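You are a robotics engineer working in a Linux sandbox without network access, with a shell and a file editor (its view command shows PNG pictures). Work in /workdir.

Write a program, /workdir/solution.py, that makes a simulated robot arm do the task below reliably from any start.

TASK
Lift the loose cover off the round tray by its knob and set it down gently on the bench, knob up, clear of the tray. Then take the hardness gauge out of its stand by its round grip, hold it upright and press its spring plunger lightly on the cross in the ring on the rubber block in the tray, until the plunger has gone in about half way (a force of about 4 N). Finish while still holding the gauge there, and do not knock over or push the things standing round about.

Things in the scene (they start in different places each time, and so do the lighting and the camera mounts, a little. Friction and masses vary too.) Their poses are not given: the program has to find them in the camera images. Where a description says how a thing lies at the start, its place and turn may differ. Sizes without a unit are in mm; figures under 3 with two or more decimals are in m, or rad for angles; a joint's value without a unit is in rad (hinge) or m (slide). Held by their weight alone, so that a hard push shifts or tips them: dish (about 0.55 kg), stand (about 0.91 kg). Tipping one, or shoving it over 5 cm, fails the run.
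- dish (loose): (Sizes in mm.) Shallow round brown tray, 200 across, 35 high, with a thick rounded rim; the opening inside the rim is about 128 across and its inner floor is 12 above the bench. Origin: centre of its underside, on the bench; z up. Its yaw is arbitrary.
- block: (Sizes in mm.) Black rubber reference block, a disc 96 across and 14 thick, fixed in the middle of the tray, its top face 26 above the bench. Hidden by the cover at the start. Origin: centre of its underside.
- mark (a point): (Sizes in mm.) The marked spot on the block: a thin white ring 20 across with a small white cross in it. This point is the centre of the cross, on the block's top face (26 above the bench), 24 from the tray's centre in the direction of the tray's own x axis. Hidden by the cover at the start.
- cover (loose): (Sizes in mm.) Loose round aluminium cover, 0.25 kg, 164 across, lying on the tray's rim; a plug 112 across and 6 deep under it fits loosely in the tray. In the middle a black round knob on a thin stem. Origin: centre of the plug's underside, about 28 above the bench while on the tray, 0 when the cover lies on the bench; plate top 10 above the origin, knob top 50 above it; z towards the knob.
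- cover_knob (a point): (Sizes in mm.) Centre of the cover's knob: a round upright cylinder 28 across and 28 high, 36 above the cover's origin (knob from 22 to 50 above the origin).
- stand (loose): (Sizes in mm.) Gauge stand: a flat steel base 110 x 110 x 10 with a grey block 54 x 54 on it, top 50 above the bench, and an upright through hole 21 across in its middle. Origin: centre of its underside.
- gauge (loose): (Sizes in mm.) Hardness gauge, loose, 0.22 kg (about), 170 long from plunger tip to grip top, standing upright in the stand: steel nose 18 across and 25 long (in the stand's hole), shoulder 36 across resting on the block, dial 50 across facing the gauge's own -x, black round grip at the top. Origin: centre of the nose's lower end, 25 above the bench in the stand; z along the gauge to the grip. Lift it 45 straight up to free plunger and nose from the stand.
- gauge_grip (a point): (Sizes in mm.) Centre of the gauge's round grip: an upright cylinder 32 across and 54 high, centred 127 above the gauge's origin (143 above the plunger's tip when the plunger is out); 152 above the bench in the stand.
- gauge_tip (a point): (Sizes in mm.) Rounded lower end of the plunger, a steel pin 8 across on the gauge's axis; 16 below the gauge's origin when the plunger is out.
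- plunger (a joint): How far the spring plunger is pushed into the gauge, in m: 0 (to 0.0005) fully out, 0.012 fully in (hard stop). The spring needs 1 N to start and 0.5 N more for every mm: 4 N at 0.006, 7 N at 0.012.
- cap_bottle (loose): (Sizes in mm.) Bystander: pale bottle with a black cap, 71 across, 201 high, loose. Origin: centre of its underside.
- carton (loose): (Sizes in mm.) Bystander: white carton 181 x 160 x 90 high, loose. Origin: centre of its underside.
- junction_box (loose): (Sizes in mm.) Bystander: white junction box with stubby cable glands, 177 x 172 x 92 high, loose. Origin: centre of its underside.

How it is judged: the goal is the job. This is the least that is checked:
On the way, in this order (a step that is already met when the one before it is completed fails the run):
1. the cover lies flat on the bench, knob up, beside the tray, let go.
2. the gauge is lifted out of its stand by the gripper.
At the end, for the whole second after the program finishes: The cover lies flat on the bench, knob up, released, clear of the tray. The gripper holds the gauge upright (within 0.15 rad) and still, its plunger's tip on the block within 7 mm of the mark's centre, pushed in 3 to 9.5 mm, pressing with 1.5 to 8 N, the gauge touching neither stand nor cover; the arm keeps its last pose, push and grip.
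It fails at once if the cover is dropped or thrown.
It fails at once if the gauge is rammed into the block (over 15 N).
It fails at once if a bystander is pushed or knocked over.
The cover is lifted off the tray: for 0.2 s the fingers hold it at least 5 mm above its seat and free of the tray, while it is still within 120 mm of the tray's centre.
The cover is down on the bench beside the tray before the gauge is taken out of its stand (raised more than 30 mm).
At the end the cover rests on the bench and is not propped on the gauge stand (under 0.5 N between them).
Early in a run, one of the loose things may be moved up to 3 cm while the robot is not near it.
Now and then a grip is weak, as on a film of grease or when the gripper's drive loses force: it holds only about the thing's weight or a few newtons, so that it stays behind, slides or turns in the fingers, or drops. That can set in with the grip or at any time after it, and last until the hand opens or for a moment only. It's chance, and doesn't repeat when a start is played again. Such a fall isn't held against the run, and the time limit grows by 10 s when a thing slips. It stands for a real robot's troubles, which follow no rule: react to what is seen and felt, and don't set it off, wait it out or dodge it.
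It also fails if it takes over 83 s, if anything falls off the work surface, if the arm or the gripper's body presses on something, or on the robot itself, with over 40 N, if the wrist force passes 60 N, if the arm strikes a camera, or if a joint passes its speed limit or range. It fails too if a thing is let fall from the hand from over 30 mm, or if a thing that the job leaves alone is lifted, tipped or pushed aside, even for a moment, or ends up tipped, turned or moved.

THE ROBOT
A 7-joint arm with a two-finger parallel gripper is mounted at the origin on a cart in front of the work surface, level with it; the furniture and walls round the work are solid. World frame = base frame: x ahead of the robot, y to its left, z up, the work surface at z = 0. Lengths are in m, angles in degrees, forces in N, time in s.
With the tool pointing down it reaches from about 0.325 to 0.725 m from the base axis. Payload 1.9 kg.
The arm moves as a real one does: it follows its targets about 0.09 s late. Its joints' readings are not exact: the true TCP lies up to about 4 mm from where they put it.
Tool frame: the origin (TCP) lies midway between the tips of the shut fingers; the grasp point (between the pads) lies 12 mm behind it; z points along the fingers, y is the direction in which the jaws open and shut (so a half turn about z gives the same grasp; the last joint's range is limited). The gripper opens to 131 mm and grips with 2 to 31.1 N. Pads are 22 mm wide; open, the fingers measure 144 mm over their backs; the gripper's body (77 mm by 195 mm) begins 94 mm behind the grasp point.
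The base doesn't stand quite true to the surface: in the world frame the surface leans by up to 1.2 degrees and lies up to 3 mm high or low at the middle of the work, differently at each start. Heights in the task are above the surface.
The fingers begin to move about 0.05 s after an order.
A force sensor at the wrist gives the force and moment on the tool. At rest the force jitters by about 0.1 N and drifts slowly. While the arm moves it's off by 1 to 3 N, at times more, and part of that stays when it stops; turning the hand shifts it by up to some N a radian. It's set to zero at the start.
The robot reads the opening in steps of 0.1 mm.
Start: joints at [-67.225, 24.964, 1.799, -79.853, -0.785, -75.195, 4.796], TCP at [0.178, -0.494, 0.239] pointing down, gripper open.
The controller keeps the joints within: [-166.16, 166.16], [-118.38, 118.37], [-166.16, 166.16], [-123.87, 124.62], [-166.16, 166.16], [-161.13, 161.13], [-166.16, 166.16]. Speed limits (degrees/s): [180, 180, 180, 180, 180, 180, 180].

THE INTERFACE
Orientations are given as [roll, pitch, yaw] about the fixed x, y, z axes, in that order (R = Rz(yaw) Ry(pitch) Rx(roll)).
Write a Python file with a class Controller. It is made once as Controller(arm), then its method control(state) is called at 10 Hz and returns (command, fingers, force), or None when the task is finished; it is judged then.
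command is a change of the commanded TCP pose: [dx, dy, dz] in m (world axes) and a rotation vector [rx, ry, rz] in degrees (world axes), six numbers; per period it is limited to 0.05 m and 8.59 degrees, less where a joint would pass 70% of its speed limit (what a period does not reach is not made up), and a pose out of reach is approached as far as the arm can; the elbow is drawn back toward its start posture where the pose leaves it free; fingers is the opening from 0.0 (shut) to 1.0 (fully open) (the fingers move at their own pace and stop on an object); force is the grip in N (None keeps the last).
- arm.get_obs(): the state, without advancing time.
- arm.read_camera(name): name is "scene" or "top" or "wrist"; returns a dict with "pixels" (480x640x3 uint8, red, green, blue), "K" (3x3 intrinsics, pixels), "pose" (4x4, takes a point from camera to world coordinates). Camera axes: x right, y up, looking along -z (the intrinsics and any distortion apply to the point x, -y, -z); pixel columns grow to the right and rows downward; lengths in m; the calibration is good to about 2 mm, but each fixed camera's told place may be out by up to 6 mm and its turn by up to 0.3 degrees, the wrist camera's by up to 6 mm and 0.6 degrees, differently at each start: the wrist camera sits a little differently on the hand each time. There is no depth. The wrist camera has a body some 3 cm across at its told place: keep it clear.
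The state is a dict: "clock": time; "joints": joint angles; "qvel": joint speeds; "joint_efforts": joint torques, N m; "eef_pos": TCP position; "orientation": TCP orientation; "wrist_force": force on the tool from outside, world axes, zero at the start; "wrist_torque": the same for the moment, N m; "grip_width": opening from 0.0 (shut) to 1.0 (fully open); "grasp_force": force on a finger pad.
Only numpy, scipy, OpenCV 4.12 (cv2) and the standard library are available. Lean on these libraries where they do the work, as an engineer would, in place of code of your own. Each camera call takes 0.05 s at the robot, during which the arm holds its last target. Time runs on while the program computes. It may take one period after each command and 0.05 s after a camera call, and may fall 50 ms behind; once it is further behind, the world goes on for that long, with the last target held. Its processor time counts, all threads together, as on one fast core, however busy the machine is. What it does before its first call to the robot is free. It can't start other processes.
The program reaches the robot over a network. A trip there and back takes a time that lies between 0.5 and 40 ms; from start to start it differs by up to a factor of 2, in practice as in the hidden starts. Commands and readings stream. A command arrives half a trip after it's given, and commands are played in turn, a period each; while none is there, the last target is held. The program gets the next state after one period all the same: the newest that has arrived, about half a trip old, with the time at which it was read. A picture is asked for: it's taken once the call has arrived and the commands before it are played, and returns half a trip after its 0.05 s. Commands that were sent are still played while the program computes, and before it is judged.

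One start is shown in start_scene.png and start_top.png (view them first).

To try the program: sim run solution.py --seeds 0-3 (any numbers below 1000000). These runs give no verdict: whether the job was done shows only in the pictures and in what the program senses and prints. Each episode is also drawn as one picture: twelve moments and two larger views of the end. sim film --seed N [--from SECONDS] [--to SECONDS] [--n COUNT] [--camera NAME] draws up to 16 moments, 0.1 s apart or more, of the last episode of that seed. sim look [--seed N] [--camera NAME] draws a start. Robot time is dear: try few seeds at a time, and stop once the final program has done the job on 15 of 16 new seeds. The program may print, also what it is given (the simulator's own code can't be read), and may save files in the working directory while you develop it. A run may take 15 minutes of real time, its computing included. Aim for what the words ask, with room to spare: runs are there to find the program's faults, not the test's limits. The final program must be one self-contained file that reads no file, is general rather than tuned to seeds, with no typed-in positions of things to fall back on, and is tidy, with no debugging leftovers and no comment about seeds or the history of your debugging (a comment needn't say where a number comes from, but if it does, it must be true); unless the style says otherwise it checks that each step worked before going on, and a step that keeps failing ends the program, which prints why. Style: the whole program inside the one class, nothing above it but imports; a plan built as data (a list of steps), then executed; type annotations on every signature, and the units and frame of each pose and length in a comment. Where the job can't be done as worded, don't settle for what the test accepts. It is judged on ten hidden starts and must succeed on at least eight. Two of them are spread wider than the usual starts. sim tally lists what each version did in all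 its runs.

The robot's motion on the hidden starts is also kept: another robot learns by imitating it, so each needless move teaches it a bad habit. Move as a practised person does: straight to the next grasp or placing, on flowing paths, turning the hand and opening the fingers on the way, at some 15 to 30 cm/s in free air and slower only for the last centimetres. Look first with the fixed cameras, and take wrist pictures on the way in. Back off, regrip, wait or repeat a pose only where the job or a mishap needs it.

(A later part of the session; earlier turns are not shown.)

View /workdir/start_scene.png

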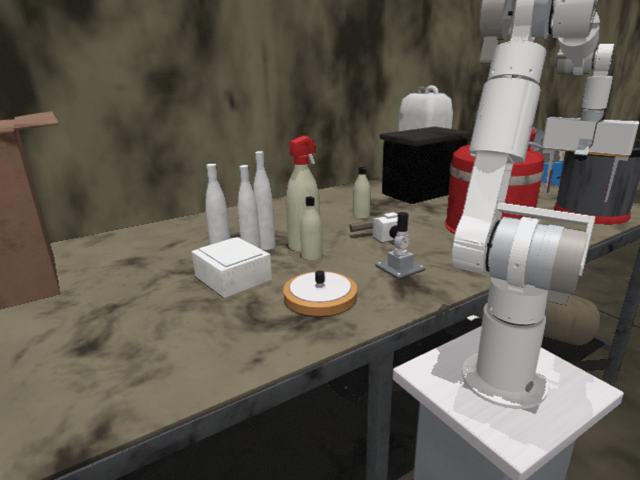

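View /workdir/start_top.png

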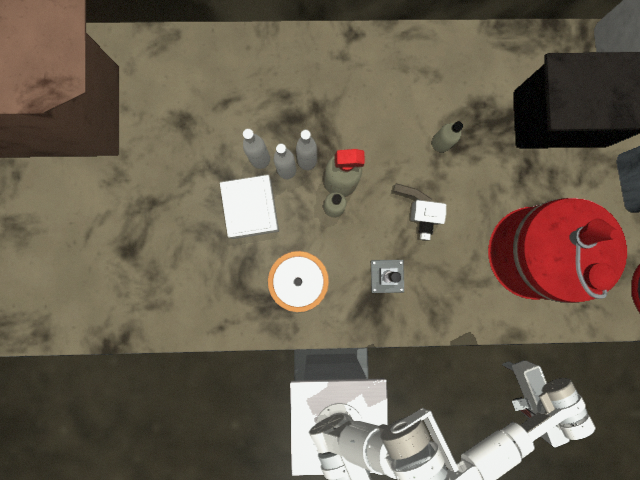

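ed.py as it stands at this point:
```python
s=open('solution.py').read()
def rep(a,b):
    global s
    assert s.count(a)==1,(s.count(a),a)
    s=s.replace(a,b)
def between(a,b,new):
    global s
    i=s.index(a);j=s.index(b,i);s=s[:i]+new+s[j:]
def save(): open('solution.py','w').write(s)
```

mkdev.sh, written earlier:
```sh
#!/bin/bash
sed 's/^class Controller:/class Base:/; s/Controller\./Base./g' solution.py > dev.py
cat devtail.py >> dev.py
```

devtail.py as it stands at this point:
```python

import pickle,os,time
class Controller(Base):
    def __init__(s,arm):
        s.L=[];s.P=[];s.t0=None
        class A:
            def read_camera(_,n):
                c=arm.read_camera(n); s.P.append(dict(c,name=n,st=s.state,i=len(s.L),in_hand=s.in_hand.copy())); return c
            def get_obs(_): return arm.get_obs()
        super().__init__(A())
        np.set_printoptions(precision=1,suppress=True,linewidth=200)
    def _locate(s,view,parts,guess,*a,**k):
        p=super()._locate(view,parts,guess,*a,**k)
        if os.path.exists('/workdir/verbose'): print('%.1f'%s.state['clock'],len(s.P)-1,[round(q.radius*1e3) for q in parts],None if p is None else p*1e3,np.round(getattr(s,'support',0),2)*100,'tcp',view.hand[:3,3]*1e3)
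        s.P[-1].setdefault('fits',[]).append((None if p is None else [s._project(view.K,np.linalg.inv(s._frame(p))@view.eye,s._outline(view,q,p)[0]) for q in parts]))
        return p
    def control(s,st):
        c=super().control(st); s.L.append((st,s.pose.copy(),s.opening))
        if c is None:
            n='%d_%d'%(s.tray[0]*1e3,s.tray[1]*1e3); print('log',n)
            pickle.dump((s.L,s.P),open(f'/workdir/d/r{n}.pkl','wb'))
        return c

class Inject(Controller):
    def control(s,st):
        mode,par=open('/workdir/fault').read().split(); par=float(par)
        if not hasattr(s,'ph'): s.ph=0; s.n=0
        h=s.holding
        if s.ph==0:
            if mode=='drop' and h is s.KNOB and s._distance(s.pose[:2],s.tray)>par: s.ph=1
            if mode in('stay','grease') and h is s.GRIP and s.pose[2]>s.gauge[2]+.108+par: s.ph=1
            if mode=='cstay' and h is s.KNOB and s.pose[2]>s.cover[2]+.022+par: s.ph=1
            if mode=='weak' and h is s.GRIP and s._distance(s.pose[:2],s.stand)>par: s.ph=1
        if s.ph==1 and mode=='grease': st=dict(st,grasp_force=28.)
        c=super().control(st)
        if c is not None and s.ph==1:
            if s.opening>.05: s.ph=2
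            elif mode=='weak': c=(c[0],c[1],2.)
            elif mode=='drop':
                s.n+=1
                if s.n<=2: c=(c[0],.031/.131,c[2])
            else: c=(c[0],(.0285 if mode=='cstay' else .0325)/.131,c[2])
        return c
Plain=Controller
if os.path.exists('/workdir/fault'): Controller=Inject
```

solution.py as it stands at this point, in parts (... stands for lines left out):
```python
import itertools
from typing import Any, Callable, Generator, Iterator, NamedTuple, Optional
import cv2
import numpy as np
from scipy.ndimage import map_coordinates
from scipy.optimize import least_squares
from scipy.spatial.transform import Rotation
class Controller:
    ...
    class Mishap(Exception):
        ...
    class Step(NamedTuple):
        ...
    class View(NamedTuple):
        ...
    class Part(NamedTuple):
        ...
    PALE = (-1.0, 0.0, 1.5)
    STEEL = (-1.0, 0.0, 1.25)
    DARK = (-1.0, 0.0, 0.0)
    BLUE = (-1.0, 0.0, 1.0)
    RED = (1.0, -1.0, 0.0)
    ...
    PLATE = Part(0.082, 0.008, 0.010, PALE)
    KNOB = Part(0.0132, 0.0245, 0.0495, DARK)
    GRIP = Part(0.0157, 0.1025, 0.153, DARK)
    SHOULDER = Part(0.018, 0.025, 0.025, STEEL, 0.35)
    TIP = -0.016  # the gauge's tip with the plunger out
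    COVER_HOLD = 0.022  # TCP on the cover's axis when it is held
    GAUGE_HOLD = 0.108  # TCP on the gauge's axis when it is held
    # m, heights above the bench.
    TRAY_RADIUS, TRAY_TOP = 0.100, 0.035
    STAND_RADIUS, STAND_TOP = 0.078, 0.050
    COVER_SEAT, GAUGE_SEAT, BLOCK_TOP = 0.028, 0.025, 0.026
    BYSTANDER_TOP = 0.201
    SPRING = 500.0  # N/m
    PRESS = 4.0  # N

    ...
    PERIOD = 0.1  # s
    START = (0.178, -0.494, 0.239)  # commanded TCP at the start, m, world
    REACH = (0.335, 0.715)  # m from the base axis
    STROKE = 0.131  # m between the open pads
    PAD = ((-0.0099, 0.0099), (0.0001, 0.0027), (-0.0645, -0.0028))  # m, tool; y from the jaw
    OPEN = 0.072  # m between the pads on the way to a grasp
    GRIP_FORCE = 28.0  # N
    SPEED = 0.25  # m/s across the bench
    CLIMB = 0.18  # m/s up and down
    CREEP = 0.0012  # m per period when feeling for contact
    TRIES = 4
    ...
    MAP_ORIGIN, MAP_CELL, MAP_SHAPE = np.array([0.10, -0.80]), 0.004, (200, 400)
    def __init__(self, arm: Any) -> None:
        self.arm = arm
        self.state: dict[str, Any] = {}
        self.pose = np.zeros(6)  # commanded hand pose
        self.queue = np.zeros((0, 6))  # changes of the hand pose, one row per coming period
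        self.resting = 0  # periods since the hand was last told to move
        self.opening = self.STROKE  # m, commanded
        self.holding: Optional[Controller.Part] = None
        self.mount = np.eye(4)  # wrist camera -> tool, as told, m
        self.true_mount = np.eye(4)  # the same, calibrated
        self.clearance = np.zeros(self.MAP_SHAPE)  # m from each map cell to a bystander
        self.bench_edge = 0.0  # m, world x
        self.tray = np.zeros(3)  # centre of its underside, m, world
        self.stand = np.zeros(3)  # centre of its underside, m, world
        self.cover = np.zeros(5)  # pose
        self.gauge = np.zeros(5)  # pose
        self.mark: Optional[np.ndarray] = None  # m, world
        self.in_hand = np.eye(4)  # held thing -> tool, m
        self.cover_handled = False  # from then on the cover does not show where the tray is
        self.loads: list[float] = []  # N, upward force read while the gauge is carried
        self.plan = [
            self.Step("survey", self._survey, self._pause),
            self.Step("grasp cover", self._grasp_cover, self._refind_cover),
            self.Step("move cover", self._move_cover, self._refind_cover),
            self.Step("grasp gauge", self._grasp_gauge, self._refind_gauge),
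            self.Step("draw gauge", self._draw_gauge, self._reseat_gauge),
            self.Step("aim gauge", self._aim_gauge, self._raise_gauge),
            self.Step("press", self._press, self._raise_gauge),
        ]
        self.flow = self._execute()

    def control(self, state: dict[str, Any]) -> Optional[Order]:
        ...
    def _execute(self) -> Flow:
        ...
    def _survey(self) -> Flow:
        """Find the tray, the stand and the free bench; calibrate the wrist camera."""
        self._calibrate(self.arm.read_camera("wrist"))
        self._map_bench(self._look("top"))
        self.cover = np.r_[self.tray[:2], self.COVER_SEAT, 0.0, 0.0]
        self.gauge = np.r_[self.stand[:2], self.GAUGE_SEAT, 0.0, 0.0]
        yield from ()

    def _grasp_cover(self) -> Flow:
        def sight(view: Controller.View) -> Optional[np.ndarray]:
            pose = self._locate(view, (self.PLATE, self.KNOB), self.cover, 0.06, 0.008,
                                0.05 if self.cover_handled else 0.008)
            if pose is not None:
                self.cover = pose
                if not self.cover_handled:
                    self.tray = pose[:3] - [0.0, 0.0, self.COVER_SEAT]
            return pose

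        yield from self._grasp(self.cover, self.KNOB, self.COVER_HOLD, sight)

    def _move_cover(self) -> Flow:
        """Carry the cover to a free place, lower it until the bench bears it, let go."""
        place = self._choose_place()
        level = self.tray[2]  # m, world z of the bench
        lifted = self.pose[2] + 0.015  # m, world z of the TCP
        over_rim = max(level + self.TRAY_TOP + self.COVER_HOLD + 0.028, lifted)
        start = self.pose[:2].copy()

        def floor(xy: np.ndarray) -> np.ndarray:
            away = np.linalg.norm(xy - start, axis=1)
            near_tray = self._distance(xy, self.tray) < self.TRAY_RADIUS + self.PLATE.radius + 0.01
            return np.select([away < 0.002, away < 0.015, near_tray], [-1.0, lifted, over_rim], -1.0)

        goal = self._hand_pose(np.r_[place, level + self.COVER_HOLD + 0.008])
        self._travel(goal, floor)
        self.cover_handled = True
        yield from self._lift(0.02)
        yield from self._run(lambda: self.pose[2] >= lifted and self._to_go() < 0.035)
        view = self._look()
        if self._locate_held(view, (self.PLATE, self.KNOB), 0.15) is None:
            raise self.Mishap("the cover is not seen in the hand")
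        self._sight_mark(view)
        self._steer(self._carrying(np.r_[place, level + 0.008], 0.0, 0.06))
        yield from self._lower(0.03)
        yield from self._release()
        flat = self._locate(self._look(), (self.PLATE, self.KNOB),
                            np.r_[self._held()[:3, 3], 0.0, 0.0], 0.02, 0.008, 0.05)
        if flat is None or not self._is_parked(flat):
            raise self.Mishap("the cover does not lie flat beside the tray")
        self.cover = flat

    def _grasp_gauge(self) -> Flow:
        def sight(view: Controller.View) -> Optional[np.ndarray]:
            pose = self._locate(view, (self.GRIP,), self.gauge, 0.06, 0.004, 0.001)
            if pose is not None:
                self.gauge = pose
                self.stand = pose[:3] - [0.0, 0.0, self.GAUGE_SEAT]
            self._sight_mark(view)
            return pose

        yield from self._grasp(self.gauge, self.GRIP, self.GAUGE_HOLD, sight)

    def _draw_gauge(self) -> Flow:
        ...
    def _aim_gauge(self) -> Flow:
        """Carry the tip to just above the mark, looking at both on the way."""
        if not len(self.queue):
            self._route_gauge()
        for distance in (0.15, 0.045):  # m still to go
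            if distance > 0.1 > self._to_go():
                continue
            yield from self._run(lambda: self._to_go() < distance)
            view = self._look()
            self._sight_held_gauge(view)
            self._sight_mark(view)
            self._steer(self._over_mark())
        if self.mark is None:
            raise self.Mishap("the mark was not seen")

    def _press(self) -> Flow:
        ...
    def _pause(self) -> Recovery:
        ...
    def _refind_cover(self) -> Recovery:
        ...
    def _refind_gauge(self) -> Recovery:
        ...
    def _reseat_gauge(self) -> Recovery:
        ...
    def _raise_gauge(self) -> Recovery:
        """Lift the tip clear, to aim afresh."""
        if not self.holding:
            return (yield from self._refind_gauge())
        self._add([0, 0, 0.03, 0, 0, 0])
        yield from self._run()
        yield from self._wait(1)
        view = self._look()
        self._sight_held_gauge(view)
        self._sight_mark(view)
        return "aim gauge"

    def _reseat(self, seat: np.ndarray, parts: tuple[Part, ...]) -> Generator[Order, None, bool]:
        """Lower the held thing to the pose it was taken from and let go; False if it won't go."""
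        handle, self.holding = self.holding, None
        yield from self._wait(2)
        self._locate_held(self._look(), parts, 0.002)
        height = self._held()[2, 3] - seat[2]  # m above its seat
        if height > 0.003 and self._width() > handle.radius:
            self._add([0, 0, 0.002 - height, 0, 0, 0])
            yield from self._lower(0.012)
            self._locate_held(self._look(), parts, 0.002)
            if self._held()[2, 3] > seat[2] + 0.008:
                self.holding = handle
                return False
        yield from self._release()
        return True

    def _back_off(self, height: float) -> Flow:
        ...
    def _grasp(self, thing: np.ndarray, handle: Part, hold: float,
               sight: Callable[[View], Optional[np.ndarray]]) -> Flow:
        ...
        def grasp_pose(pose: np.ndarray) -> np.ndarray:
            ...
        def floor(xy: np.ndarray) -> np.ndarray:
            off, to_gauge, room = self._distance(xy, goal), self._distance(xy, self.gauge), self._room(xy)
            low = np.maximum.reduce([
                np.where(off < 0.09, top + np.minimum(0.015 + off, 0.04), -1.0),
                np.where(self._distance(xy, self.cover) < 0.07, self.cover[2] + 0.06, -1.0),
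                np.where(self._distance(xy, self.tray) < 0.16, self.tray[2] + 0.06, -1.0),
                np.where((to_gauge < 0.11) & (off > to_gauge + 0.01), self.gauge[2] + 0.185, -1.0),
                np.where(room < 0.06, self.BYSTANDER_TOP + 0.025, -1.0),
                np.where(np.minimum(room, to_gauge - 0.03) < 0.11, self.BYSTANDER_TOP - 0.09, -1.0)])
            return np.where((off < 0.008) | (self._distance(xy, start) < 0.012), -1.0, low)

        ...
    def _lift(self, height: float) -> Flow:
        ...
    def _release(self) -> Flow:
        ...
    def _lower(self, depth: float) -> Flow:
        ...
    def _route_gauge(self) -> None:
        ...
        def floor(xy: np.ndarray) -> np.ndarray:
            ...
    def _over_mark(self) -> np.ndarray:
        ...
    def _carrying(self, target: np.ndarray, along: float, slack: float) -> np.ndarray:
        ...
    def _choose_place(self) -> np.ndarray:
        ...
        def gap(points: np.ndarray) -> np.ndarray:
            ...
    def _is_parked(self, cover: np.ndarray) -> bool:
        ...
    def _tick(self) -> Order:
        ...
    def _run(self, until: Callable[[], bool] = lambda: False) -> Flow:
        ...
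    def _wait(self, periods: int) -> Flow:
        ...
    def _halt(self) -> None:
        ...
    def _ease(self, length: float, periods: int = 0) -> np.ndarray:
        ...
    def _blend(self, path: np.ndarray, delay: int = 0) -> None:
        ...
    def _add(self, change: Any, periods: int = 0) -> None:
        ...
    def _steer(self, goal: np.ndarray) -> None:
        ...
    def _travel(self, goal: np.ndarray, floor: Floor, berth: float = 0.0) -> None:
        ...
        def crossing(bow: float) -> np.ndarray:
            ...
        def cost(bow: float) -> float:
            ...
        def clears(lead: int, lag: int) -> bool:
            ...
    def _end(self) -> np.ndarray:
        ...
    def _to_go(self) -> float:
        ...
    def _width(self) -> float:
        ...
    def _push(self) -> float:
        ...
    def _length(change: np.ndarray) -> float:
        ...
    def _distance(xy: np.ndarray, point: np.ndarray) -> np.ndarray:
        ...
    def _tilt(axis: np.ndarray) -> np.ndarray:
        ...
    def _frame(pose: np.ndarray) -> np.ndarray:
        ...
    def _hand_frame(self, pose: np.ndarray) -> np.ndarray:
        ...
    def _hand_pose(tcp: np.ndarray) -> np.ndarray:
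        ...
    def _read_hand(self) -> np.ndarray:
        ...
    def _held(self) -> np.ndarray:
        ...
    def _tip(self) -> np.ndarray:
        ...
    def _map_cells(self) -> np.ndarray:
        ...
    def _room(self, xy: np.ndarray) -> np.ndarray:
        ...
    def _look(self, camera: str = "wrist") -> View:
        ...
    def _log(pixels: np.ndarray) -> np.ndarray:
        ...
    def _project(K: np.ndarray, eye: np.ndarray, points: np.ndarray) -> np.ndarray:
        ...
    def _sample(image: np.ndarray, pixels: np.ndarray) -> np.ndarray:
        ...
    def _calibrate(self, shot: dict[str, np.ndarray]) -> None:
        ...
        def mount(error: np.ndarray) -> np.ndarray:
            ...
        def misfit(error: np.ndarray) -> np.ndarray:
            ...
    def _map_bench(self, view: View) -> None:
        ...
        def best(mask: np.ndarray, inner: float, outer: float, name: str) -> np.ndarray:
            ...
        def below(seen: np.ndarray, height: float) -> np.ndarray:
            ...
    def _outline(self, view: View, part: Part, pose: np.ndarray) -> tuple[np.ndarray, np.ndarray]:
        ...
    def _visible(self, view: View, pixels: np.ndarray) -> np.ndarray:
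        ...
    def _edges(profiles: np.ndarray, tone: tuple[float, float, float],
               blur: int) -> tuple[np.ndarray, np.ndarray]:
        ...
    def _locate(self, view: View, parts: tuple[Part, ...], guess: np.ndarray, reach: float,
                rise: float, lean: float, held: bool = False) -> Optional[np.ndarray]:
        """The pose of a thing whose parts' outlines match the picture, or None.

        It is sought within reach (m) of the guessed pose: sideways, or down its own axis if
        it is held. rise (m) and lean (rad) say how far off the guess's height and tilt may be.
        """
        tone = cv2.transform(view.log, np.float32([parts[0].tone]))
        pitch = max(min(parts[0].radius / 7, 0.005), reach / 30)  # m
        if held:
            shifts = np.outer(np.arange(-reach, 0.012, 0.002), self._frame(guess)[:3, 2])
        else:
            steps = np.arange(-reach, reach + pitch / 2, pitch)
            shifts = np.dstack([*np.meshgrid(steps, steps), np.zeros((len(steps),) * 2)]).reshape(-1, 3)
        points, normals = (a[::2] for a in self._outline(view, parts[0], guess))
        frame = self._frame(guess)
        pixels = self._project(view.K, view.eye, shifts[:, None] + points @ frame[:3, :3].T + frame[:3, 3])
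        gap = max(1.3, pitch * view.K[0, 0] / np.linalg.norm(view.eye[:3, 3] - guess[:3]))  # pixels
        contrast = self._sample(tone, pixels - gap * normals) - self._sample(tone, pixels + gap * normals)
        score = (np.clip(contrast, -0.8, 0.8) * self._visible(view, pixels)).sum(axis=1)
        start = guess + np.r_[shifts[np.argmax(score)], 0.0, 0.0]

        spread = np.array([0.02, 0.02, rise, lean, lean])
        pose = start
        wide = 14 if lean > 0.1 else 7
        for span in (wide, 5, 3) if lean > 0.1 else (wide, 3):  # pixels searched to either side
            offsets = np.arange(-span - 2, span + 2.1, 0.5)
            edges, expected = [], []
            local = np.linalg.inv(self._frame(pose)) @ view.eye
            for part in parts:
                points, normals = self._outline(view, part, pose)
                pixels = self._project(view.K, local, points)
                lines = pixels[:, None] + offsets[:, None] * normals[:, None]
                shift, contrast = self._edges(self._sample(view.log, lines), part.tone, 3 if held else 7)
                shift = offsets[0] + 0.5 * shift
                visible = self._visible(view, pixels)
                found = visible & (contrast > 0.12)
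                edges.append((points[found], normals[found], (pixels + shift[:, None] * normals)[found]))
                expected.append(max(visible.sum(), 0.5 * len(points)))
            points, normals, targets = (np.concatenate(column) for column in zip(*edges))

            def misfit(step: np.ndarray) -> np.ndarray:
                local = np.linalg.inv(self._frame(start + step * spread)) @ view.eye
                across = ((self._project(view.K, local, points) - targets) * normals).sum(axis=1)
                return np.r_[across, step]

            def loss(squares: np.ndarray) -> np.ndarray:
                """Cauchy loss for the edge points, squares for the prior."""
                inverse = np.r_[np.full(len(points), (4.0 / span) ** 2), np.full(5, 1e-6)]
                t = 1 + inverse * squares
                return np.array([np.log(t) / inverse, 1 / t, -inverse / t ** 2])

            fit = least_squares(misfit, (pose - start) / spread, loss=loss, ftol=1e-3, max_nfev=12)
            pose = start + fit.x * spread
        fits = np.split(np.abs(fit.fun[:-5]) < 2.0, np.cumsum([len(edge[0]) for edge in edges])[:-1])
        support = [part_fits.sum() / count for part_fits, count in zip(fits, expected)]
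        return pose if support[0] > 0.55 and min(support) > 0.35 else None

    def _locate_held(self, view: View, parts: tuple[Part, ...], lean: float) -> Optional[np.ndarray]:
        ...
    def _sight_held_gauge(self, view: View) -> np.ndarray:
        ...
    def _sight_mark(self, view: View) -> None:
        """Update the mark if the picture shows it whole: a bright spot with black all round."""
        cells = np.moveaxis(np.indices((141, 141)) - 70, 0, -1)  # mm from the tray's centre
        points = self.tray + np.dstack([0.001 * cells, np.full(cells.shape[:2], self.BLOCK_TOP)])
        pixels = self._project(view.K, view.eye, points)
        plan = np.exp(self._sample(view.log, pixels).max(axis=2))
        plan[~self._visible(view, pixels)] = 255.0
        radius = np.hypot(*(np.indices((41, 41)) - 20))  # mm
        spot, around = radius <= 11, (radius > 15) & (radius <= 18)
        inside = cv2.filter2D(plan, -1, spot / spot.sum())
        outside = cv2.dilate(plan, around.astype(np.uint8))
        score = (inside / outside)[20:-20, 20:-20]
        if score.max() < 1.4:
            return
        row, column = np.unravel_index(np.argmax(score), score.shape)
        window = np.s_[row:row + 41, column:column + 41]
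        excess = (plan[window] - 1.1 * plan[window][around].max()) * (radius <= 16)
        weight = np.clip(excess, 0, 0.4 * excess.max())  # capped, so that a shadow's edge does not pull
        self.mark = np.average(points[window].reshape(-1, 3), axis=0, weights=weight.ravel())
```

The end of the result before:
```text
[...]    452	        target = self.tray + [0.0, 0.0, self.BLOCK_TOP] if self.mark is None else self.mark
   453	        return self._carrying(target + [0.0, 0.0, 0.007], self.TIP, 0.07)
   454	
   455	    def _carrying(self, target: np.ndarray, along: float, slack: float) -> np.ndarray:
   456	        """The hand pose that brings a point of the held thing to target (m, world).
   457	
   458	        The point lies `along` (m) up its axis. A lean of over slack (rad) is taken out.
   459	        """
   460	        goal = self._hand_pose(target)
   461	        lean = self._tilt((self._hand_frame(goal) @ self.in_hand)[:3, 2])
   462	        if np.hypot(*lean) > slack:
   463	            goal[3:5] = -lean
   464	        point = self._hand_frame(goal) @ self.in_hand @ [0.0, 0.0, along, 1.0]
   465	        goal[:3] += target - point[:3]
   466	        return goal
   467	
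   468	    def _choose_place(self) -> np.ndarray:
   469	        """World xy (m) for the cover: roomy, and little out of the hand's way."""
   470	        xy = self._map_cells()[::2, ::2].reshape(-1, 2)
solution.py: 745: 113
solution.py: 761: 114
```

```bash
cd /workdir; python3 - <<'E'
from ed import *
rep("height = self._held()[2, 3] - seat[2]  # m above its seat","height = (self._hand_frame(self.pose) @ self.in_hand)[2, 3] - seat[2]  # m above its seat")
rep('''        self.in_hand = np.eye(4)  #''','''        self.mark_sure = False  # it was last seen from close by
        self.in_hand = np.eye(4)  #''')
rep('''        if self.mark is None:
            raise self.Mishap("the mark was not seen")''','''        if not self.mark_sure:
            raise self.Mishap("the mark was not seen from close by")''')
rep('''        self._add([0, 0, 0.03, 0, 0, 0])
''','''        if self._distance(self.pose[:2], self.tray) < 0.05 and not self.mark_sure:
            back = -0.05 * self.pose[:2] / np.linalg.norm(self.pose[:2])  # m; uncovers the block
        else:
            back = np.zeros(2)
        self._add([*back, 0.03, 0, 0, 0])
''')
rep('''axis=0, weights=weight.ravel())
''','''axis=0, weights=weight.ravel())
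        self.mark_sure = bool(self._distance(view.hand[:2, 3], self.mark) < 0.22)
''')
rep('''        for distance in (0.15, 0.045):  # m still to go
            if distance > 0.1 > self._to_go():
                continue
''','''        for distance in (0.15, 0.045) if self._to_go() > 0.1 else (0.045,):  # m still to go
''')
rep('''    # m, heights above the bench.
    TRAY_RADIUS''','''    # m; radii, and heights above the bench.
    TRAY_RADIUS''')
rep("  # pose\n        self.gauge = np.zeros(5)  # pose","  # pose; m and rad, world\n        self.gauge = np.zeros(5)  # pose; m and rad, world")
rep("self.pose = np.zeros(6)  # commanded hand pose","self.pose = np.zeros(6)  # commanded hand pose; m and rad, world")
rep('''        start = self.pose[:2].copy()
''','''        start = self.pose[:2].copy()  # m, world
''')
rep("away = np.linalg.norm(xy - start, axis=1)","away = self._distance(xy, start)")
rep('''    def _grasp_cover(self) -> Flow:
''','''    def _grasp_cover(self) -> Flow:
        """Take the cover by its knob; where it first lies also fixes the tray and its level."""
''')
rep('''    def _grasp_gauge(self) -> Flow:
''','''    def _grasp_gauge(self) -> Flow:
        """Take the gauge by its grip."""
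''')
rep('''            off, to_gauge, room = self''','''            """Fingers stay above everything they cross, the gripper's body above tall things."""
            off, to_gauge, room = self''')
rep('''        contrast = self._sample(tone, pixels - gap * normals) - self._sample(tone, pixels + gap * normals)
''','''        contrast = self._sample(tone, pixels - gap * normals) - self._sample(tone, pixels + gap * normals)
''')
save()
E
sed -n '480,900p' solution.py
```

```bash
cd /workdir; python3 - <<'E'
s=open('devtail.py').read()
s=s.replace("        if s.ph==1 and mode=='grease'","""            if mode=='gweak' and h is s.GRIP and s.pose[2]>s.gauge[2]+.108+par: s.ph=1
            if mode=='cweak' and h is s.KNOB and s.pose[2]>s.cover[2]+.022+par: s.ph=1
        if s.ph==1 and mode=='grease'""").replace("mode=='weak': c=(c[0],c[1],2.)","mode in('weak','gweak','cweak'): c=(c[0],c[1],2. if mode=='weak' else 3.)")
s=s.replace("Plain=","""    def _map_bench(s,v):
        super()._map_bench(v)
        if 'shift' in open('/workdir/fault').read(): s.tray+=[.025,-.03,0]; s.stand+=[-.03,-.025,0]
    def _sight_mark(s,v):
        if 'shift' in open('/workdir/fault').read() and s.state['clock']<99 and not getattr(s,'ok',0): return
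        super()._sight_mark(v)
    def _raise_gauge(s):
        s.ok=1
        return (yield from super()._raise_gauge())
Plain=""")
open('devtail.py','w').write(s)
E
./mkdev.sh
for t in "gweak 0.003:119" "cweak 0.003:120" "shift 0:121"; do echo "${t%:*}" > fault; echo "== $t"; sim run dev.py --seeds ${t#*:}; done; rm fault
```

```text
                & (tray_gap < 0.3) & (xy[:, 0] > self.bench_edge + self.PLATE.radius + 0.015)]

        def gap(points: np.ndarray) -> np.ndarray:
            return np.minimum(self._room(points), self._distance(points, self.stand)
                              - self.STAND_RADIUS) - self.PLATE.radius

        here = self.pose[:2]
        way = here + np.linspace(0.3, 1.0, 8)[:, None, None] * (xy - here)
        way_gap = gap(way.reshape(-1, 2)).reshape(8, -1).min(axis=0)
        cost = (self._distance(xy, here) + 0.5 * self._distance(xy, self.stand)
                + 10 * np.maximum(0.06 - gap(xy), 0) + 10 * np.maximum(0.045 - way_gap, 0))
        best = np.argmin(cost)
        if way_gap[best] < 0.01:
            raise self.Mishap("there is no free place for the cover")
        return xy[best]

    def _is_parked(self, cover: np.ndarray) -> bool:
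        """Whether a cover in this pose lies flat on the bench, clear of tray and stand."""
        return bool(np.hypot(*cover[3:]) < 0.07 and cover[2] < self.tray[2] + 0.012
                    and self._distance(cover[:2], self.tray) > self.TRAY_RADIUS + self.PLATE.radius + 0.015
                    and self._distance(cover[:2], self.stand) > self.STAND_RADIUS + self.PLATE.radius)

    # --------------------------------------------------------------- motion

    def _tick(self) -> Order:
        """This period's order; also notices when a held thing has left the fingers."""
        if self.holding and self._width() < 2 * self.holding.radius - 0.006:
            self.holding = None
            raise self.Mishap("it has slipped out of the fingers")
        if self.holding is self.GRIP and len(self.queue) > 1:
            self.loads.append(self._push())
        shortfall = self.pose[:3] - self.state["eef_pos"]
        if self.resting >= 3 and np.linalg.norm(shortfall) > 0.004:  # earlier orders were cut short
            self.pose[:3] -= shortfall
        change = self.queue[0] if len(self.queue) else np.zeros(6)
        self.queue = self.queue[1:]
        self.resting = 0 if change.any() else self.resting + 1
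        turn = self._hand_frame(self.pose + change)[:3, :3] @ self._hand_frame(self.pose)[:3, :3].T
        self.pose = self.pose + change
        command = np.r_[change[:3], Rotation.from_matrix(turn).as_rotvec(degrees=True)]
        return command, self.opening / self.STROKE, self.GRIP_FORCE

    def _run(self, until: Callable[[], bool] = lambda: False) -> Flow:
        while len(self.queue) and not until():
            yield self._tick()

    def _wait(self, periods: int) -> Flow:
        for _ in range(periods):
            yield self._tick()

    def _halt(self) -> None:
        """Drop the queued motion, braking over one period."""
        self.queue = 0.3 * self.queue[:1]

    def _ease(self, length: float, periods: int = 0) -> np.ndarray:
        """Shares of a move of this length (m) done after each period: smooth start and stop."""
        cruise = abs(length) / self.SPEED / self.PERIOD
        ramp = min(4.0, 1.0 + np.sqrt(abs(length) / 0.007))
        periods = periods or int(np.ceil(max(cruise + ramp, 2 * ramp)))
        time = np.arange(periods) + 0.5
        speed = np.sin(np.pi / 2 * np.minimum(np.minimum(time, periods - time) / ramp, 1.0)) ** 2
        return np.cumsum(speed) / speed.sum()

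    def _blend(self, path: np.ndarray, delay: int = 0) -> None:
        """Lay a path (hand pose offsets after each period) over the queued motion."""
        missing = max(0, delay + len(path) - len(self.queue))
        self.queue = np.vstack([self.queue, np.zeros((missing, 6))])
        self.queue[delay:delay + len(path)] += np.diff(path, axis=0, prepend=0.0)

    def _add(self, change: Any, periods: int = 0) -> None:
        """Lay a smooth change of the hand pose over the queued motion."""
        change = np.asarray(change, float)
        self._blend(np.outer(self._ease(self._length(change), periods), change))

    def _steer(self, goal: np.ndarray) -> None:
        """Bend the queued motion so that it ends at this hand pose."""
        change = goal - self._end()
        self._add(change, max(len(self._ease(self._length(change))), min(len(self.queue) - 3, 6)))

    def _travel(self, goal: np.ndarray, floor: Floor, berth: float = 0.0) -> None:
        """Queue rise, crossing and descent to a hand pose, overlapped as far as floor allows.

        The crossing bows just enough to stay in reach and berth (m) from the bystanders.
        """
        start = self._end()
        change = (goal - start) * [1, 1, 0, 1, 1, 1]
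        share = self._ease(self._length(change))
        side = np.array([-change[1], change[0]]) / max(np.hypot(*change[:2]), 0.1)

        def crossing(bow: float) -> np.ndarray:
            path = np.outer(share, change)
            path[:, :2] += np.outer(bow * np.sin(np.pi * share), side)
            return path

        def cost(bow: float) -> float:
            xy = start[:2] + crossing(bow)[:, :2]
            short = (np.maximum(self.REACH[0] - np.linalg.norm(xy, axis=1), 0)
                     + np.maximum(berth - self._room(xy), 0))
            return abs(bow) + 10 * short[(share > 0.15) & (share < 0.85)].max(initial=0.0)

        path = crossing(min(np.linspace(-0.15, 0.15, 31), key=cost))
        lowest = floor(start[:2] + path[:, :2])
        top = max(lowest.max() + 0.003, start[2], goal[2])
        rise = (top - start[2]) * self._ease((top - start[2]) * self.SPEED / self.CLIMB)
        fall = (goal[2] - top) * self._ease((goal[2] - top) * self.SPEED / self.CLIMB)
        ticks = np.arange(len(path))

        def clears(lead: int, lag: int) -> bool:
            height = (start[2] + rise[np.minimum(ticks + lead, len(rise) - 1)]
                      + np.r_[0.0, fall][np.clip(ticks - lag + 1, 0, len(fall))])
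            return bool(np.all(height >= lowest))

        lead = next(n for n in range(len(rise)) if clears(n, len(path)))
        lag = next(n for n in range(max(0, len(path) + 1 - len(fall)), len(path) + 1) if clears(lead, n))
        up = np.eye(6)[2]
        self._blend(np.outer(rise, up))
        self._blend(path, lead)
        self._blend(np.outer(fall, up), lead + lag)

    def _end(self) -> np.ndarray:
        """The hand pose at which the queued motion ends."""
        return self.pose + self.queue.sum(axis=0)

    def _to_go(self) -> float:
        """Horizontal distance (m) to the end of the queued motion."""
        return float(np.hypot(*self.queue[:, :2].sum(axis=0)))

    def _width(self) -> float:
        """Gap between the pads, m."""
        return self.state["grip_width"] * self.STROKE

    def _push(self) -> float:
        """Upward force on the hand, N."""
        return float(self.state["wrist_force"][2])

    # ------------------------------------------------------------- geometry

    @staticmethod
    def _length(change: np.ndarray) -> float:
        """Length (m) of a change of hand pose; a turn counts as an arc of 0.25 m radius."""
        return float(max(np.linalg.norm(change[:3]), 0.25 * np.linalg.norm(change[3:])))

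    @staticmethod
    def _distance(xy: np.ndarray, point: np.ndarray) -> np.ndarray:
        """Horizontal distance, m."""
        return np.linalg.norm(xy - point[:2], axis=-1)

    @staticmethod
    def _tilt(axis: np.ndarray) -> np.ndarray:
        """x and y of the rotation vector (rad) that takes the world's z to a unit axis."""
        level = max(np.hypot(*axis[:2]), 1e-9)
        return np.array([-axis[1], axis[0]]) * np.arctan2(level, axis[2]) / level

    @staticmethod
    def _frame(pose: np.ndarray) -> np.ndarray:
        """Thing -> world, 4x4, m."""
        frame = np.eye(4)
        frame[:3, :3] = cv2.Rodrigues(np.array([pose[3], pose[4], 0.0]))[0]
        frame[:3, 3] = pose[:3]
        return frame

    def _hand_frame(self, pose: np.ndarray) -> np.ndarray:
        """Tool -> world, 4x4, m."""
        frame = self._frame(pose)
        frame[:3, :3] = frame[:3, :3] @ Rotation.from_euler("xz", [np.pi, pose[5]]).as_matrix()
        return frame

    @staticmethod
    def _hand_pose(tcp: np.ndarray) -> np.ndarray:
        """The hand pointing down at tcp (m, world), its camera on the side away from the base."""
        return np.r_[tcp, 0.0, 0.0, np.arctan2(tcp[1], tcp[0])]

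    def _read_hand(self) -> np.ndarray:
        """Tool -> world as the robot reads it, 4x4, m."""
        frame = np.eye(4)
        frame[:3, :3] = Rotation.from_euler("xyz", self.state["orientation"], degrees=True).as_matrix()
        frame[:3, 3] = self.state["eef_pos"]
        return frame

    def _held(self) -> np.ndarray:
        """Held thing -> world, 4x4, m."""
        return self._read_hand() @ self.in_hand

    def _tip(self) -> np.ndarray:
        """Where the held gauge's tip is with the plunger out; m, world."""
        return (self._held() @ [0.0, 0.0, self.TIP, 1.0])[:3]

    def _map_cells(self) -> np.ndarray:
        """World xy (m) of every map cell."""
        return self.MAP_ORIGIN + self.MAP_CELL * np.moveaxis(np.indices(self.MAP_SHAPE), 0, -1)

    def _room(self, xy: np.ndarray) -> np.ndarray:
        """Distance (m) from world points to the nearest bystander."""
        return map_coordinates(self.clearance, ((xy - self.MAP_ORIGIN) / self.MAP_CELL).T,
                               order=1, mode="nearest")

    # --------------------------------------------------------------- vision

    def _look(self, camera: str = "wrist") -> View:
        shot = self.arm.read_camera(camera)
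        eye = shot["pose"] @ np.diag([1.0, -1.0, -1.0, 1.0])
        view = self.View(self._log(shot["pixels"]), shot["K"], eye, np.eye(4),
                         np.zeros(shot["pixels"].shape[:2], np.uint8))
        if camera == "wrist":
            hand = eye @ np.linalg.inv(self.mount)
            view = view._replace(eye=hand @ self.true_mount, hand=hand)
            jaw = self._width() / 2
            for side in (-1, 1):  # each finger as a wedge; m, tool
                wedge = [(x, side * (jaw + y), z) for x in (-0.012, 0.012) for y, z in
                         ((-0.001, 0.001), (0.008, 0.001), (-0.001, -0.11), (0.02, -0.11))]
                pixels = self._project(view.K, self.true_mount, np.array(wedge))
                cv2.fillConvexPoly(view.hidden, cv2.convexHull(pixels.astype(np.int32)), 1)
        return view

    @staticmethod
    def _log(pixels: np.ndarray) -> np.ndarray:
        return cv2.LUT(pixels, np.log(np.arange(256, dtype=np.float32) + 8))

    @staticmethod
    def _project(K: np.ndarray, eye: np.ndarray, points: np.ndarray) -> np.ndarray:
        """Pixels of points (m), given in the same frame as the camera pose eye."""
        rays = (points - eye[:3, 3]) @ (eye[:3, :3] @ K.T)
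        return rays[..., :2] / rays[..., 2:]

    @staticmethod
    def _sample(image: np.ndarray, pixels: np.ndarray) -> np.ndarray:
        """Image values at an (n, m, 2) array of pixels."""
        return cv2.remap(image, pixels.astype(np.float32), None, cv2.INTER_LINEAR,
                         borderMode=cv2.BORDER_REPLICATE)

    def _calibrate(self, shot: dict[str, np.ndarray]) -> None:
        """Find how the wrist camera really sits on the hand from the two red pads."""
        self.mount = np.linalg.inv(self._read_hand()) @ shot["pose"] @ np.diag([1.0, -1.0, -1.0, 1.0])
        pad = np.array(list(itertools.product(*self.PAD))) + [0.0, self._width() / 2, 0.0]
        pads = np.array([pad * [1, -1, 1], pad])
        told = self._project(shot["K"], self.mount, pads)
        left, top, width, height = cv2.boundingRect(told.reshape(-1, 2).astype(np.float32))
        red = self._log(shot["pixels"]) @ np.float32(self.RED)
        behind, on_pad = np.percentile(red[top:top + height, left:left + width], [50, 96])
        red = (red > 0.6 * behind + 0.4 * on_pad).astype(np.uint8)
        red = cv2.morphologyEx(red, cv2.MORPH_OPEN, np.ones((3, 3), np.uint8))
        blobs = [c[:, 0] for c in cv2.findContours(red, cv2.RETR_EXTERNAL, cv2.CHAIN_APPROX_NONE)[0]
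                 if cv2.contourArea(c) > 800]
        if len(blobs) < 2:
            raise self.Mishap("the finger pads are not seen")
        angles = np.linspace(0, 2 * np.pi, 48, endpoint=False)
        directions = np.array([np.cos(angles), np.sin(angles)])
        extents = []
        for centre in told.mean(axis=1):
            blob = min(blobs, key=lambda b: np.linalg.norm(b.mean(axis=0) - centre))
            extents.append((blob @ directions).max(axis=0) + 0.5)

        def mount(error: np.ndarray) -> np.ndarray:
            """error: shift in units of 3 mm and turn in units of 0.005 rad, camera frame."""
            shift = np.eye(4)
            shift[:3, :3] = cv2.Rodrigues(0.005 * error[3:])[0]
            shift[:3, 3] = 0.003 * error[:3]
            return self.mount @ shift

        def misfit(error: np.ndarray) -> np.ndarray:
            model = (self._project(shot["K"], mount(error), pads) @ directions).max(axis=1)
            return np.r_[(model - extents).ravel(), 1.5 * error]

        fit = least_squares(misfit, np.zeros(6), loss="soft_l1", ftol=1e-4)
        if np.median(np.abs(fit.fun)) > 1.5:
            raise self.Mishap("the finger pads do not fit their model")
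        self.true_mount = mount(fit.x)

    def _map_bench(self, view: View) -> None:
        """From above: the bench's front edge, the tray, the stand and all else on the bench."""
        xy = self._map_cells()
        plan = self._sample(view.log, self._project(view.K, view.eye, np.dstack([xy, np.zeros(self.MAP_SHAPE)])))
        plan = cv2.GaussianBlur(plan, (0, 0), 0.7)
        rows = np.median(plan[..., 1], axis=1)
        near = int((self.REACH[0] + 0.05 - self.MAP_ORIGIN[0]) / self.MAP_CELL)
        edge = int(np.argmax(rows[2:near + 2] - rows[:near])) + 1
        self.bench_edge = float(xy[edge, 0, 0])
        plan -= np.median(plan[edge:].reshape(-1, 3)[::7], axis=0)
        blue, red, light = plan @ np.float32(self.BLUE), plan @ np.float32(self.RED), plan[..., 1]
        on_bench = xy[..., 0] > self.bench_edge + 0.012
        in_reach = (xy[..., 0] > self.bench_edge + 0.04) & (np.linalg.norm(xy, axis=2) < self.REACH[1] + 0.03)

        def best(mask: np.ndarray, inner: float, outer: float, name: str) -> np.ndarray:
            """World xy (m) where mask best fills a ring of these radii (m) and stays out around it."""
            radius = self.MAP_CELL * np.hypot(*(np.indices((61, 61)) - 30))
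            ring = (radius >= inner) & (radius < outer)
            around = ~ring & (radius < outer + 0.02)
            score = cv2.filter2D(np.float32(mask & on_bench), -1, ring / ring.sum() - 0.7 * around / around.sum())
            score *= in_reach
            if score.max() < 0.3:
                raise self.Mishap(f"the {name} is not seen from above")
            return xy[score > score.max() - 0.03].mean(axis=0)

        def below(seen: np.ndarray, height: float) -> np.ndarray:
            """The bench point (m, world) under a thing of this height that shows at seen on the map."""
            return np.r_[seen + (view.eye[:2, 3] - seen) * height / view.eye[2, 3], 0.0]

        tray = best((blue < -0.25) & (red < 0.7), self.PLATE.radius, self.TRAY_RADIUS + 0.002, "tray")
        stand = best((blue > 0.17) & (light < 0.55), 0.0, 0.062, "stand")
        self.tray, self.stand = below(tray, self.TRAY_TOP), below(stand, 0.01)
        green = red < -0.04 + 0.12 * np.minimum(light, 0)  # shadows may be a little green too
        grey = (blue > 0.2) & (light > -0.35)
        other = (green | grey | (red > 0.3) | (light > 0.45)) & on_bench
        other &= (self._distance(xy, tray) > self.TRAY_RADIUS + 0.012) & (
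            self._distance(xy, stand) > self.STAND_RADIUS + 0.008)
        other = cv2.morphologyEx(other.astype(np.uint8), cv2.MORPH_OPEN,
                                 cv2.getStructuringElement(cv2.MORPH_ELLIPSE, (5, 5)))
        self.clearance = self.MAP_CELL * cv2.distanceTransform(1 - other, cv2.DIST_L2, 5)

    def _outline(self, view: View, part: Part, pose: np.ndarray) -> tuple[np.ndarray, np.ndarray]:
        """A part's outline: its points (m, thing's frame) and their outward normals in the picture."""
        frame = self._frame(pose)
        angles = np.linspace(0, 2 * np.pi, 48, endpoint=False)
        radial = np.column_stack([np.cos(angles), np.sin(angles), np.zeros(48)])
        eye = (view.eye[:3, 3] - frame[:3, 3]) @ frame[:3, :3]
        side_seen = radial @ eye > part.radius
        points = part.radius * radial + np.outer(np.where(side_seen, part.low, part.high), [0, 0, 1])
        local = np.linalg.inv(frame) @ view.eye
        pixels = self._project(view.K, local, points)
        tangent = self._project(view.K, local, points + 1e-4 * np.cross([0, 0, 1], radial)) - pixels
        normals = tangent[:, ::-1] * [-1, 1] / np.linalg.norm(tangent, axis=1, keepdims=True)
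        keep = radial @ eye >= part.facing * np.hypot(*eye[:2]) - 1e-9
        return points[keep], normals[keep]

    def _visible(self, view: View, pixels: np.ndarray) -> np.ndarray:
        inside = np.all((pixels > 3) & (pixels < np.array(view.hidden.shape[::-1]) - 4), axis=-1)
        cells = np.where(inside[..., None], pixels, 0).astype(int)
        return inside & (view.hidden[cells[..., 1], cells[..., 0]] == 0)

    @staticmethod
    def _edges(profiles: np.ndarray, tone: tuple[float, float, float],
               blur: int) -> tuple[np.ndarray, np.ndarray]:
        """Where (in samples) the tone falls most along each log-colour profile, and by how much.

        The edge is picked by tone, which shadows change little, and then centred on the
        plain brightness, which motion spreads evenly by up to `blur` samples to either side.
        """
        tones = profiles @ np.float32(tone)
        fall = tones[:, :-4] - tones[:, 4:]
        channel = int(np.argmax(np.abs(tone)))
        plain = np.sign(tone[channel]) * np.exp(profiles[..., channel])
        places = np.arange(fall.shape[1])
        near = np.abs(places - fall.argmax(axis=1)[:, None]) <= blur
        slope = (plain[:, :-4] - plain[:, 4:]) * near
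        weight = np.maximum(slope - 0.4 * slope.max(axis=1, keepdims=True), 0) + 1e-6 * near
        return 2 + weight @ places / weight.sum(axis=1), fall.max(axis=1)

    def _locate(self, view: View, parts: tuple[Part, ...], guess: np.ndarray, reach: float,
                rise: float, lean: float, held: bool = False) -> Optional[np.ndarray]:
        """The pose of a thing whose parts' outlines match the picture, or None.

        It is sought within reach (m) of the guessed pose: sideways, or down its own axis if
        it is held. rise (m) and lean (rad) say how far off the guess's height and tilt may be.
        """
        tone = cv2.transform(view.log, np.float32([parts[0].tone]))
        pitch = max(min(parts[0].radius / 7, 0.005), reach / 30)  # m
        if held:
            shifts = np.outer(np.arange(-reach, 0.012, 0.002), self._frame(guess)[:3, 2])
        else:
            steps = np.arange(-reach, reach + pitch / 2, pitch)
            shifts = np.dstack([*np.meshgrid(steps, steps), np.zeros((len(steps),) * 2)]).reshape(-1, 3)
        points, normals = (a[::2] for a in self._outline(view, parts[0], guess))
        frame = self._frame(guess)
        pixels = self._project(view.K, view.eye, shifts[:, None] + points @ frame[:3, :3].T + frame[:3, 3])
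        gap = max(1.3, pitch * view.K[0, 0] / np.linalg.norm(view.eye[:3, 3] - guess[:3]))  # pixels
        contrast = self._sample(tone, pixels - gap * normals) - self._sample(tone, pixels + gap * normals)
        score = (np.clip(contrast, -0.8, 0.8) * self._visible(view, pixels)).sum(axis=1)
        start = guess + np.r_[shifts[np.argmax(score)], 0.0, 0.0]

        spread = np.array([0.02, 0.02, rise, lean, lean])
        pose = start
        wide = 14 if lean > 0.1 else 7
        for span in (wide, 5, 3) if lean > 0.1 else (wide, 3):  # pixels searched to either side
            offsets = np.arange(-span - 2, span + 2.1, 0.5)
            edges, expected = [], []
            local = np.linalg.inv(self._frame(pose)) @ view.eye
            for part in parts:
                points, normals = self._outline(view, part, pose)
                pixels = self._project(view.K, local, points)
                lines = pixels[:, None] + offsets[:, None] * normals[:, None]
                shift, contrast = self._edges(self._sample(view.log, lines), part.tone, 3 if held else 7)
                shift = offsets[0] + 0.5 * shift
                visible = self._visible(view, pixels)
                found = visible & (contrast > 0.12)
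                edges.append((points[found], normals[found], (pixels + shift[:, None] * normals)[found]))
                expected.append(max(visible.sum(), 0.5 * len(points)))
            points, normals, targets = (np.concatenate(column) for column in zip(*edges))

            def misfit(step: np.ndarray) -> np.ndarray:
                local = np.linalg.inv(self._frame(start + step * spread)) @ view.eye
                across = ((self._project(view.K, local, points) - targets) * normals).sum(axis=1)
                return np.r_[across, step]

            def loss(squares: np.ndarray) -> np.ndarray:
                """Cauchy loss for the edge points, squares for the prior."""
                inverse = np.r_[np.full(len(points), (4.0 / span) ** 2), np.full(5, 1e-6)]
                t = 1 + inverse * squares
                return np.array([np.log(t) / inverse, 1 / t, -inverse / t ** 2])

            fit = least_squares(misfit, (pose - start) / spread, loss=loss, ftol=1e-3, max_nfev=12)
            pose = start + fit.x * spread
        fits = np.split(np.abs(fit.fun[:-5]) < 2.0, np.cumsum([len(edge[0]) for edge in edges])[:-1])
        support = [part_fits.sum() / count for part_fits, count in zip(fits, expected)]
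        return pose if support[0] > 0.55 and min(support) > 0.35 else None

    def _locate_held(self, view: View, parts: tuple[Part, ...], lean: float) -> Optional[np.ndarray]:
        """Measure how the held thing sits in the hand; returns its pose, or None.

        lean: how far (rad) it may have turned in the fingers.
        """
        frame = view.hand @ self.in_hand
        guess = np.r_[frame[:3, 3], self._tilt(frame[:3, 2])]
        pose = self._locate(view, parts, guess, 0.05, 0.003, lean, held=True)
        if pose is not None:
            self.in_hand = np.linalg.inv(view.hand) @ self._frame(pose)
        return pose

    def _sight_held_gauge(self, view: View) -> np.ndarray:
        """The held gauge's pose; its lean is measured only if its shoulder shows."""
        both = (self.GRIP, self.SHOULDER)
        for parts, lean in ((both, 0.06), (both, 0.15), ((self.GRIP,), 0.002)):
```

```text
== gweak 0.003:119
seed 119: ran (18.66 s)
  peaks (forces smoothed over 0.04 s; joint_speed as a share of its limit): {'wrist_N': 6.19, 'joint_speed': 0.19}
  printed:
    3.5 2 [82, 13] [595.5 293.   22.9   4.2  18. ] 0 tcp [535.1 175.4 201.7]
    4.2 3 [82, 13] [596.8 291.1  22.6 -14.9  31.6] 0 tcp [591.7 288.2  89.8]
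    6.4 4 [82, 13] [551.3 122.4  62.2  -5.   29.7] 0 tcp [552.5 122.8  83.1]
    7.8 5 [82, 13] [541.5  80.2  -4.2   3.1   8. ] 0 tcp [541.5  80.4  16.7]
    9.2 6 [16] [ 509.8 -196.6   12.1   -0.1   -0. ] 0 tcp [529.6 -41.6 191.3]
    9.9 7 [16] [ 511.6 -188.7   13.9    0.    -0.1] 0 tcp [ 510.8 -190.2  199.4]
    11.2 s, draw gauge: the grip has gone weak
    11.4 8 [16] [ 512.5 -189.4   41.3   -0.4   -2.5] 0 tcp [ 511.9 -188.8  145.2]
    12.0 9 [16] [ 512.3 -189.7   16.8   -0.4   -2.2] 0 tcp [ 512.2 -189.2  121.3]
    12.3 10 [16] [ 512.2 -189.8   17.7    0.2   -0.1] 0 tcp [ 511.5 -188.6  120. ]
    13.5 11 [16] [ 511.1 -189.5   40.2    1.6    1.4] 0 tcp [ 511.6 -189.4  147.8]
    15.1 12 [16, 18] [553.2 106.9  91.   -6.9  54.9] 0 tcp [557.9 107.7 194.7]
    15.7 13 [16, 18] [580.4 233.8  82.7   3.5  17.5] 0 tcp [582.1 233.5 189.4]
    17.3 14 [16, 18] [586.6 273.1  32.7   5.4  12.9] 0 tcp [587.8 272.7 139.7]
    pressing with 3.9 N; as seen, the tip is 0.6 mm from the cross and 3.8 mm in, and the gauge leans 0.014 rad
    done: the gauge is pressed on the mark
    log 596_291
seed 119 drawn, picture: /workdir/pics/film_44_119.png
1 run
== cweak 0.003:120
seed 120: ran (18.07 s)
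  peaks (forces smoothed over 0.04 s; joint_speed as a share of its limit): {'wrist_N': 6.88, 'joint_speed': 0.18}
  printed:
    2.3 2 [82, 13] [438.4  84.7  22.2   2.8  -7.4] 0 tcp [377.3 -57.9 201.8]
    3.0 3 [82, 13] [439.3  81.4  22.6 -15.3  -4.2] 0 tcp [434.5  77.9  91.7]
    4.1 s, move cover: the grip has gone weak
    4.3 4 [82, 13] [438.8  81.5  35.2 -14.5  -6. ] 0 tcp [439.4  82.2  56.9]
    5.1 5 [82, 13] [438.4  80.9  23.  -14.9  -3.9] 0 tcp [439.2  81.6  44.5]
    5.3 6 [82, 13] [438.5  81.   23.4  -8.5   0.5] 0 tcp [439.7  82.1  44.2]
    7.5 7 [82, 13] [385.4 247.2  60.   -5.6  -3.3] 0 tcp [385.2 247.5  81.6]
    9.1 8 [82, 13] [372.  288.1  -5.1 -15.5  15. ] 0 tcp [372.2 288.7  16. ]
    11.3 9 [16] [ 396.8 -249.3   13.    -0.2   -0.1] 0 tcp [ 393.1 -107.2  222.6]
    12.0 10 [16] [ 397.5 -240.    15.1   -0.2   -0. ] 0 tcp [ 396.2 -241.9  201.2]
    13.3 11 [16] [ 397.1 -240.    44.5    1.1    2.4] 0 tcp [ 396.5 -239.4  143.7]
    14.5 12 [16, 18] [426.  -65.7  94.2  -5.4  16. ] 0 tcp [426.3 -64.6 192.3]
    15.1 13 [16, 18] [446.1  56.4  85.   -9.2  11.9] 0 tcp [446.   57.5 183.3]
    16.7 14 [16, 18] [456.1 100.   30.7  -9.1  10.8] 0 tcp [455.8 100.9 129.1]
    pressing with 4.0 N; as seen, the tip is 0.1 mm from the cross and 5.8 mm in, and the gauge leans 0.014 rad
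    done: the gauge is pressed on the mark
    log 439_81
seed 120 drawn, picture: /workdir/pics/film_45_120.png
1 run
== shift 0:121
seed 121: ran (16.21 s)
  peaks (forces smoothed over 0.04 s; joint_speed as a share of its limit): {'wrist_N': 6.8, 'joint_speed': 0.17}
  printed:
    1.4 2 [82, 13] [ 436.8 -192.4   20.8   11.5   17.8] 0 tcp [ 360.7 -324.4  202.3]
    2.1 3 [82, 13] [ 436.9 -195.6   22.3    7.9   37.5] 0 tcp [ 439.6 -206.1   93.2]
    4.3 4 [82, 13] [ 396.3 -366.1   58.7   21.4   39.1] 0 tcp [ 397.2 -366.4   80.2]
    6.0 5 [82, 13] [ 389.3 -409.6   -5.7   14.3   14.4] 0 tcp [ 388.9 -408.3   14.8]
    8.0 6 [16] [465.3 117.7  18.7   0.    0.1] 0 tcp [422.  -60.  224.1]
    8.7 7 [16] [466.5 111.9  17.5   0.    0.1] 0 tcp [463.4 113.8 195. ]
    10.0 8 [16] [465.5 111.5  40.4  -0.1   3.7] 0 tcp [465.5 111.9 145.5]
    11.1 9 [16, 18] [450.7 -35.5  90.5   6.2  14.3] 0 tcp [451.5 -35.8 194.4]
    11.7 10 [16, 18] [ 441.6 -152.1   85.9   10.6   10.8] 0 tcp [ 442.1 -152.7  189.7]
    11.7 s, aim gauge: the mark was not seen from close by
    12.7 11 [16, 18] [ 392.4 -158.1  110.3   10.5   11.2] 0 tcp [ 392.9 -158.6  214. ]
    13.1 12 [16, 18] [ 412.2 -163.3  108.6    9.8    9.6] 0 tcp [ 412.5 -163.8  212.4]
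    14.8 13 [16, 18] [ 454.  -174.8   31.3   11.5   11.6] 0 tcp [ 454.6 -175.5  135.1]
    pressing with 3.4 N; as seen, the tip is 0.2 mm from the cross and 5.0 mm in, and the gauge leans 0.016 rad
    done: the gauge is pressed on the mark
    log 436_-195
seed 121 drawn, picture: /workdir/pics/film_46_121.png
1 run
```

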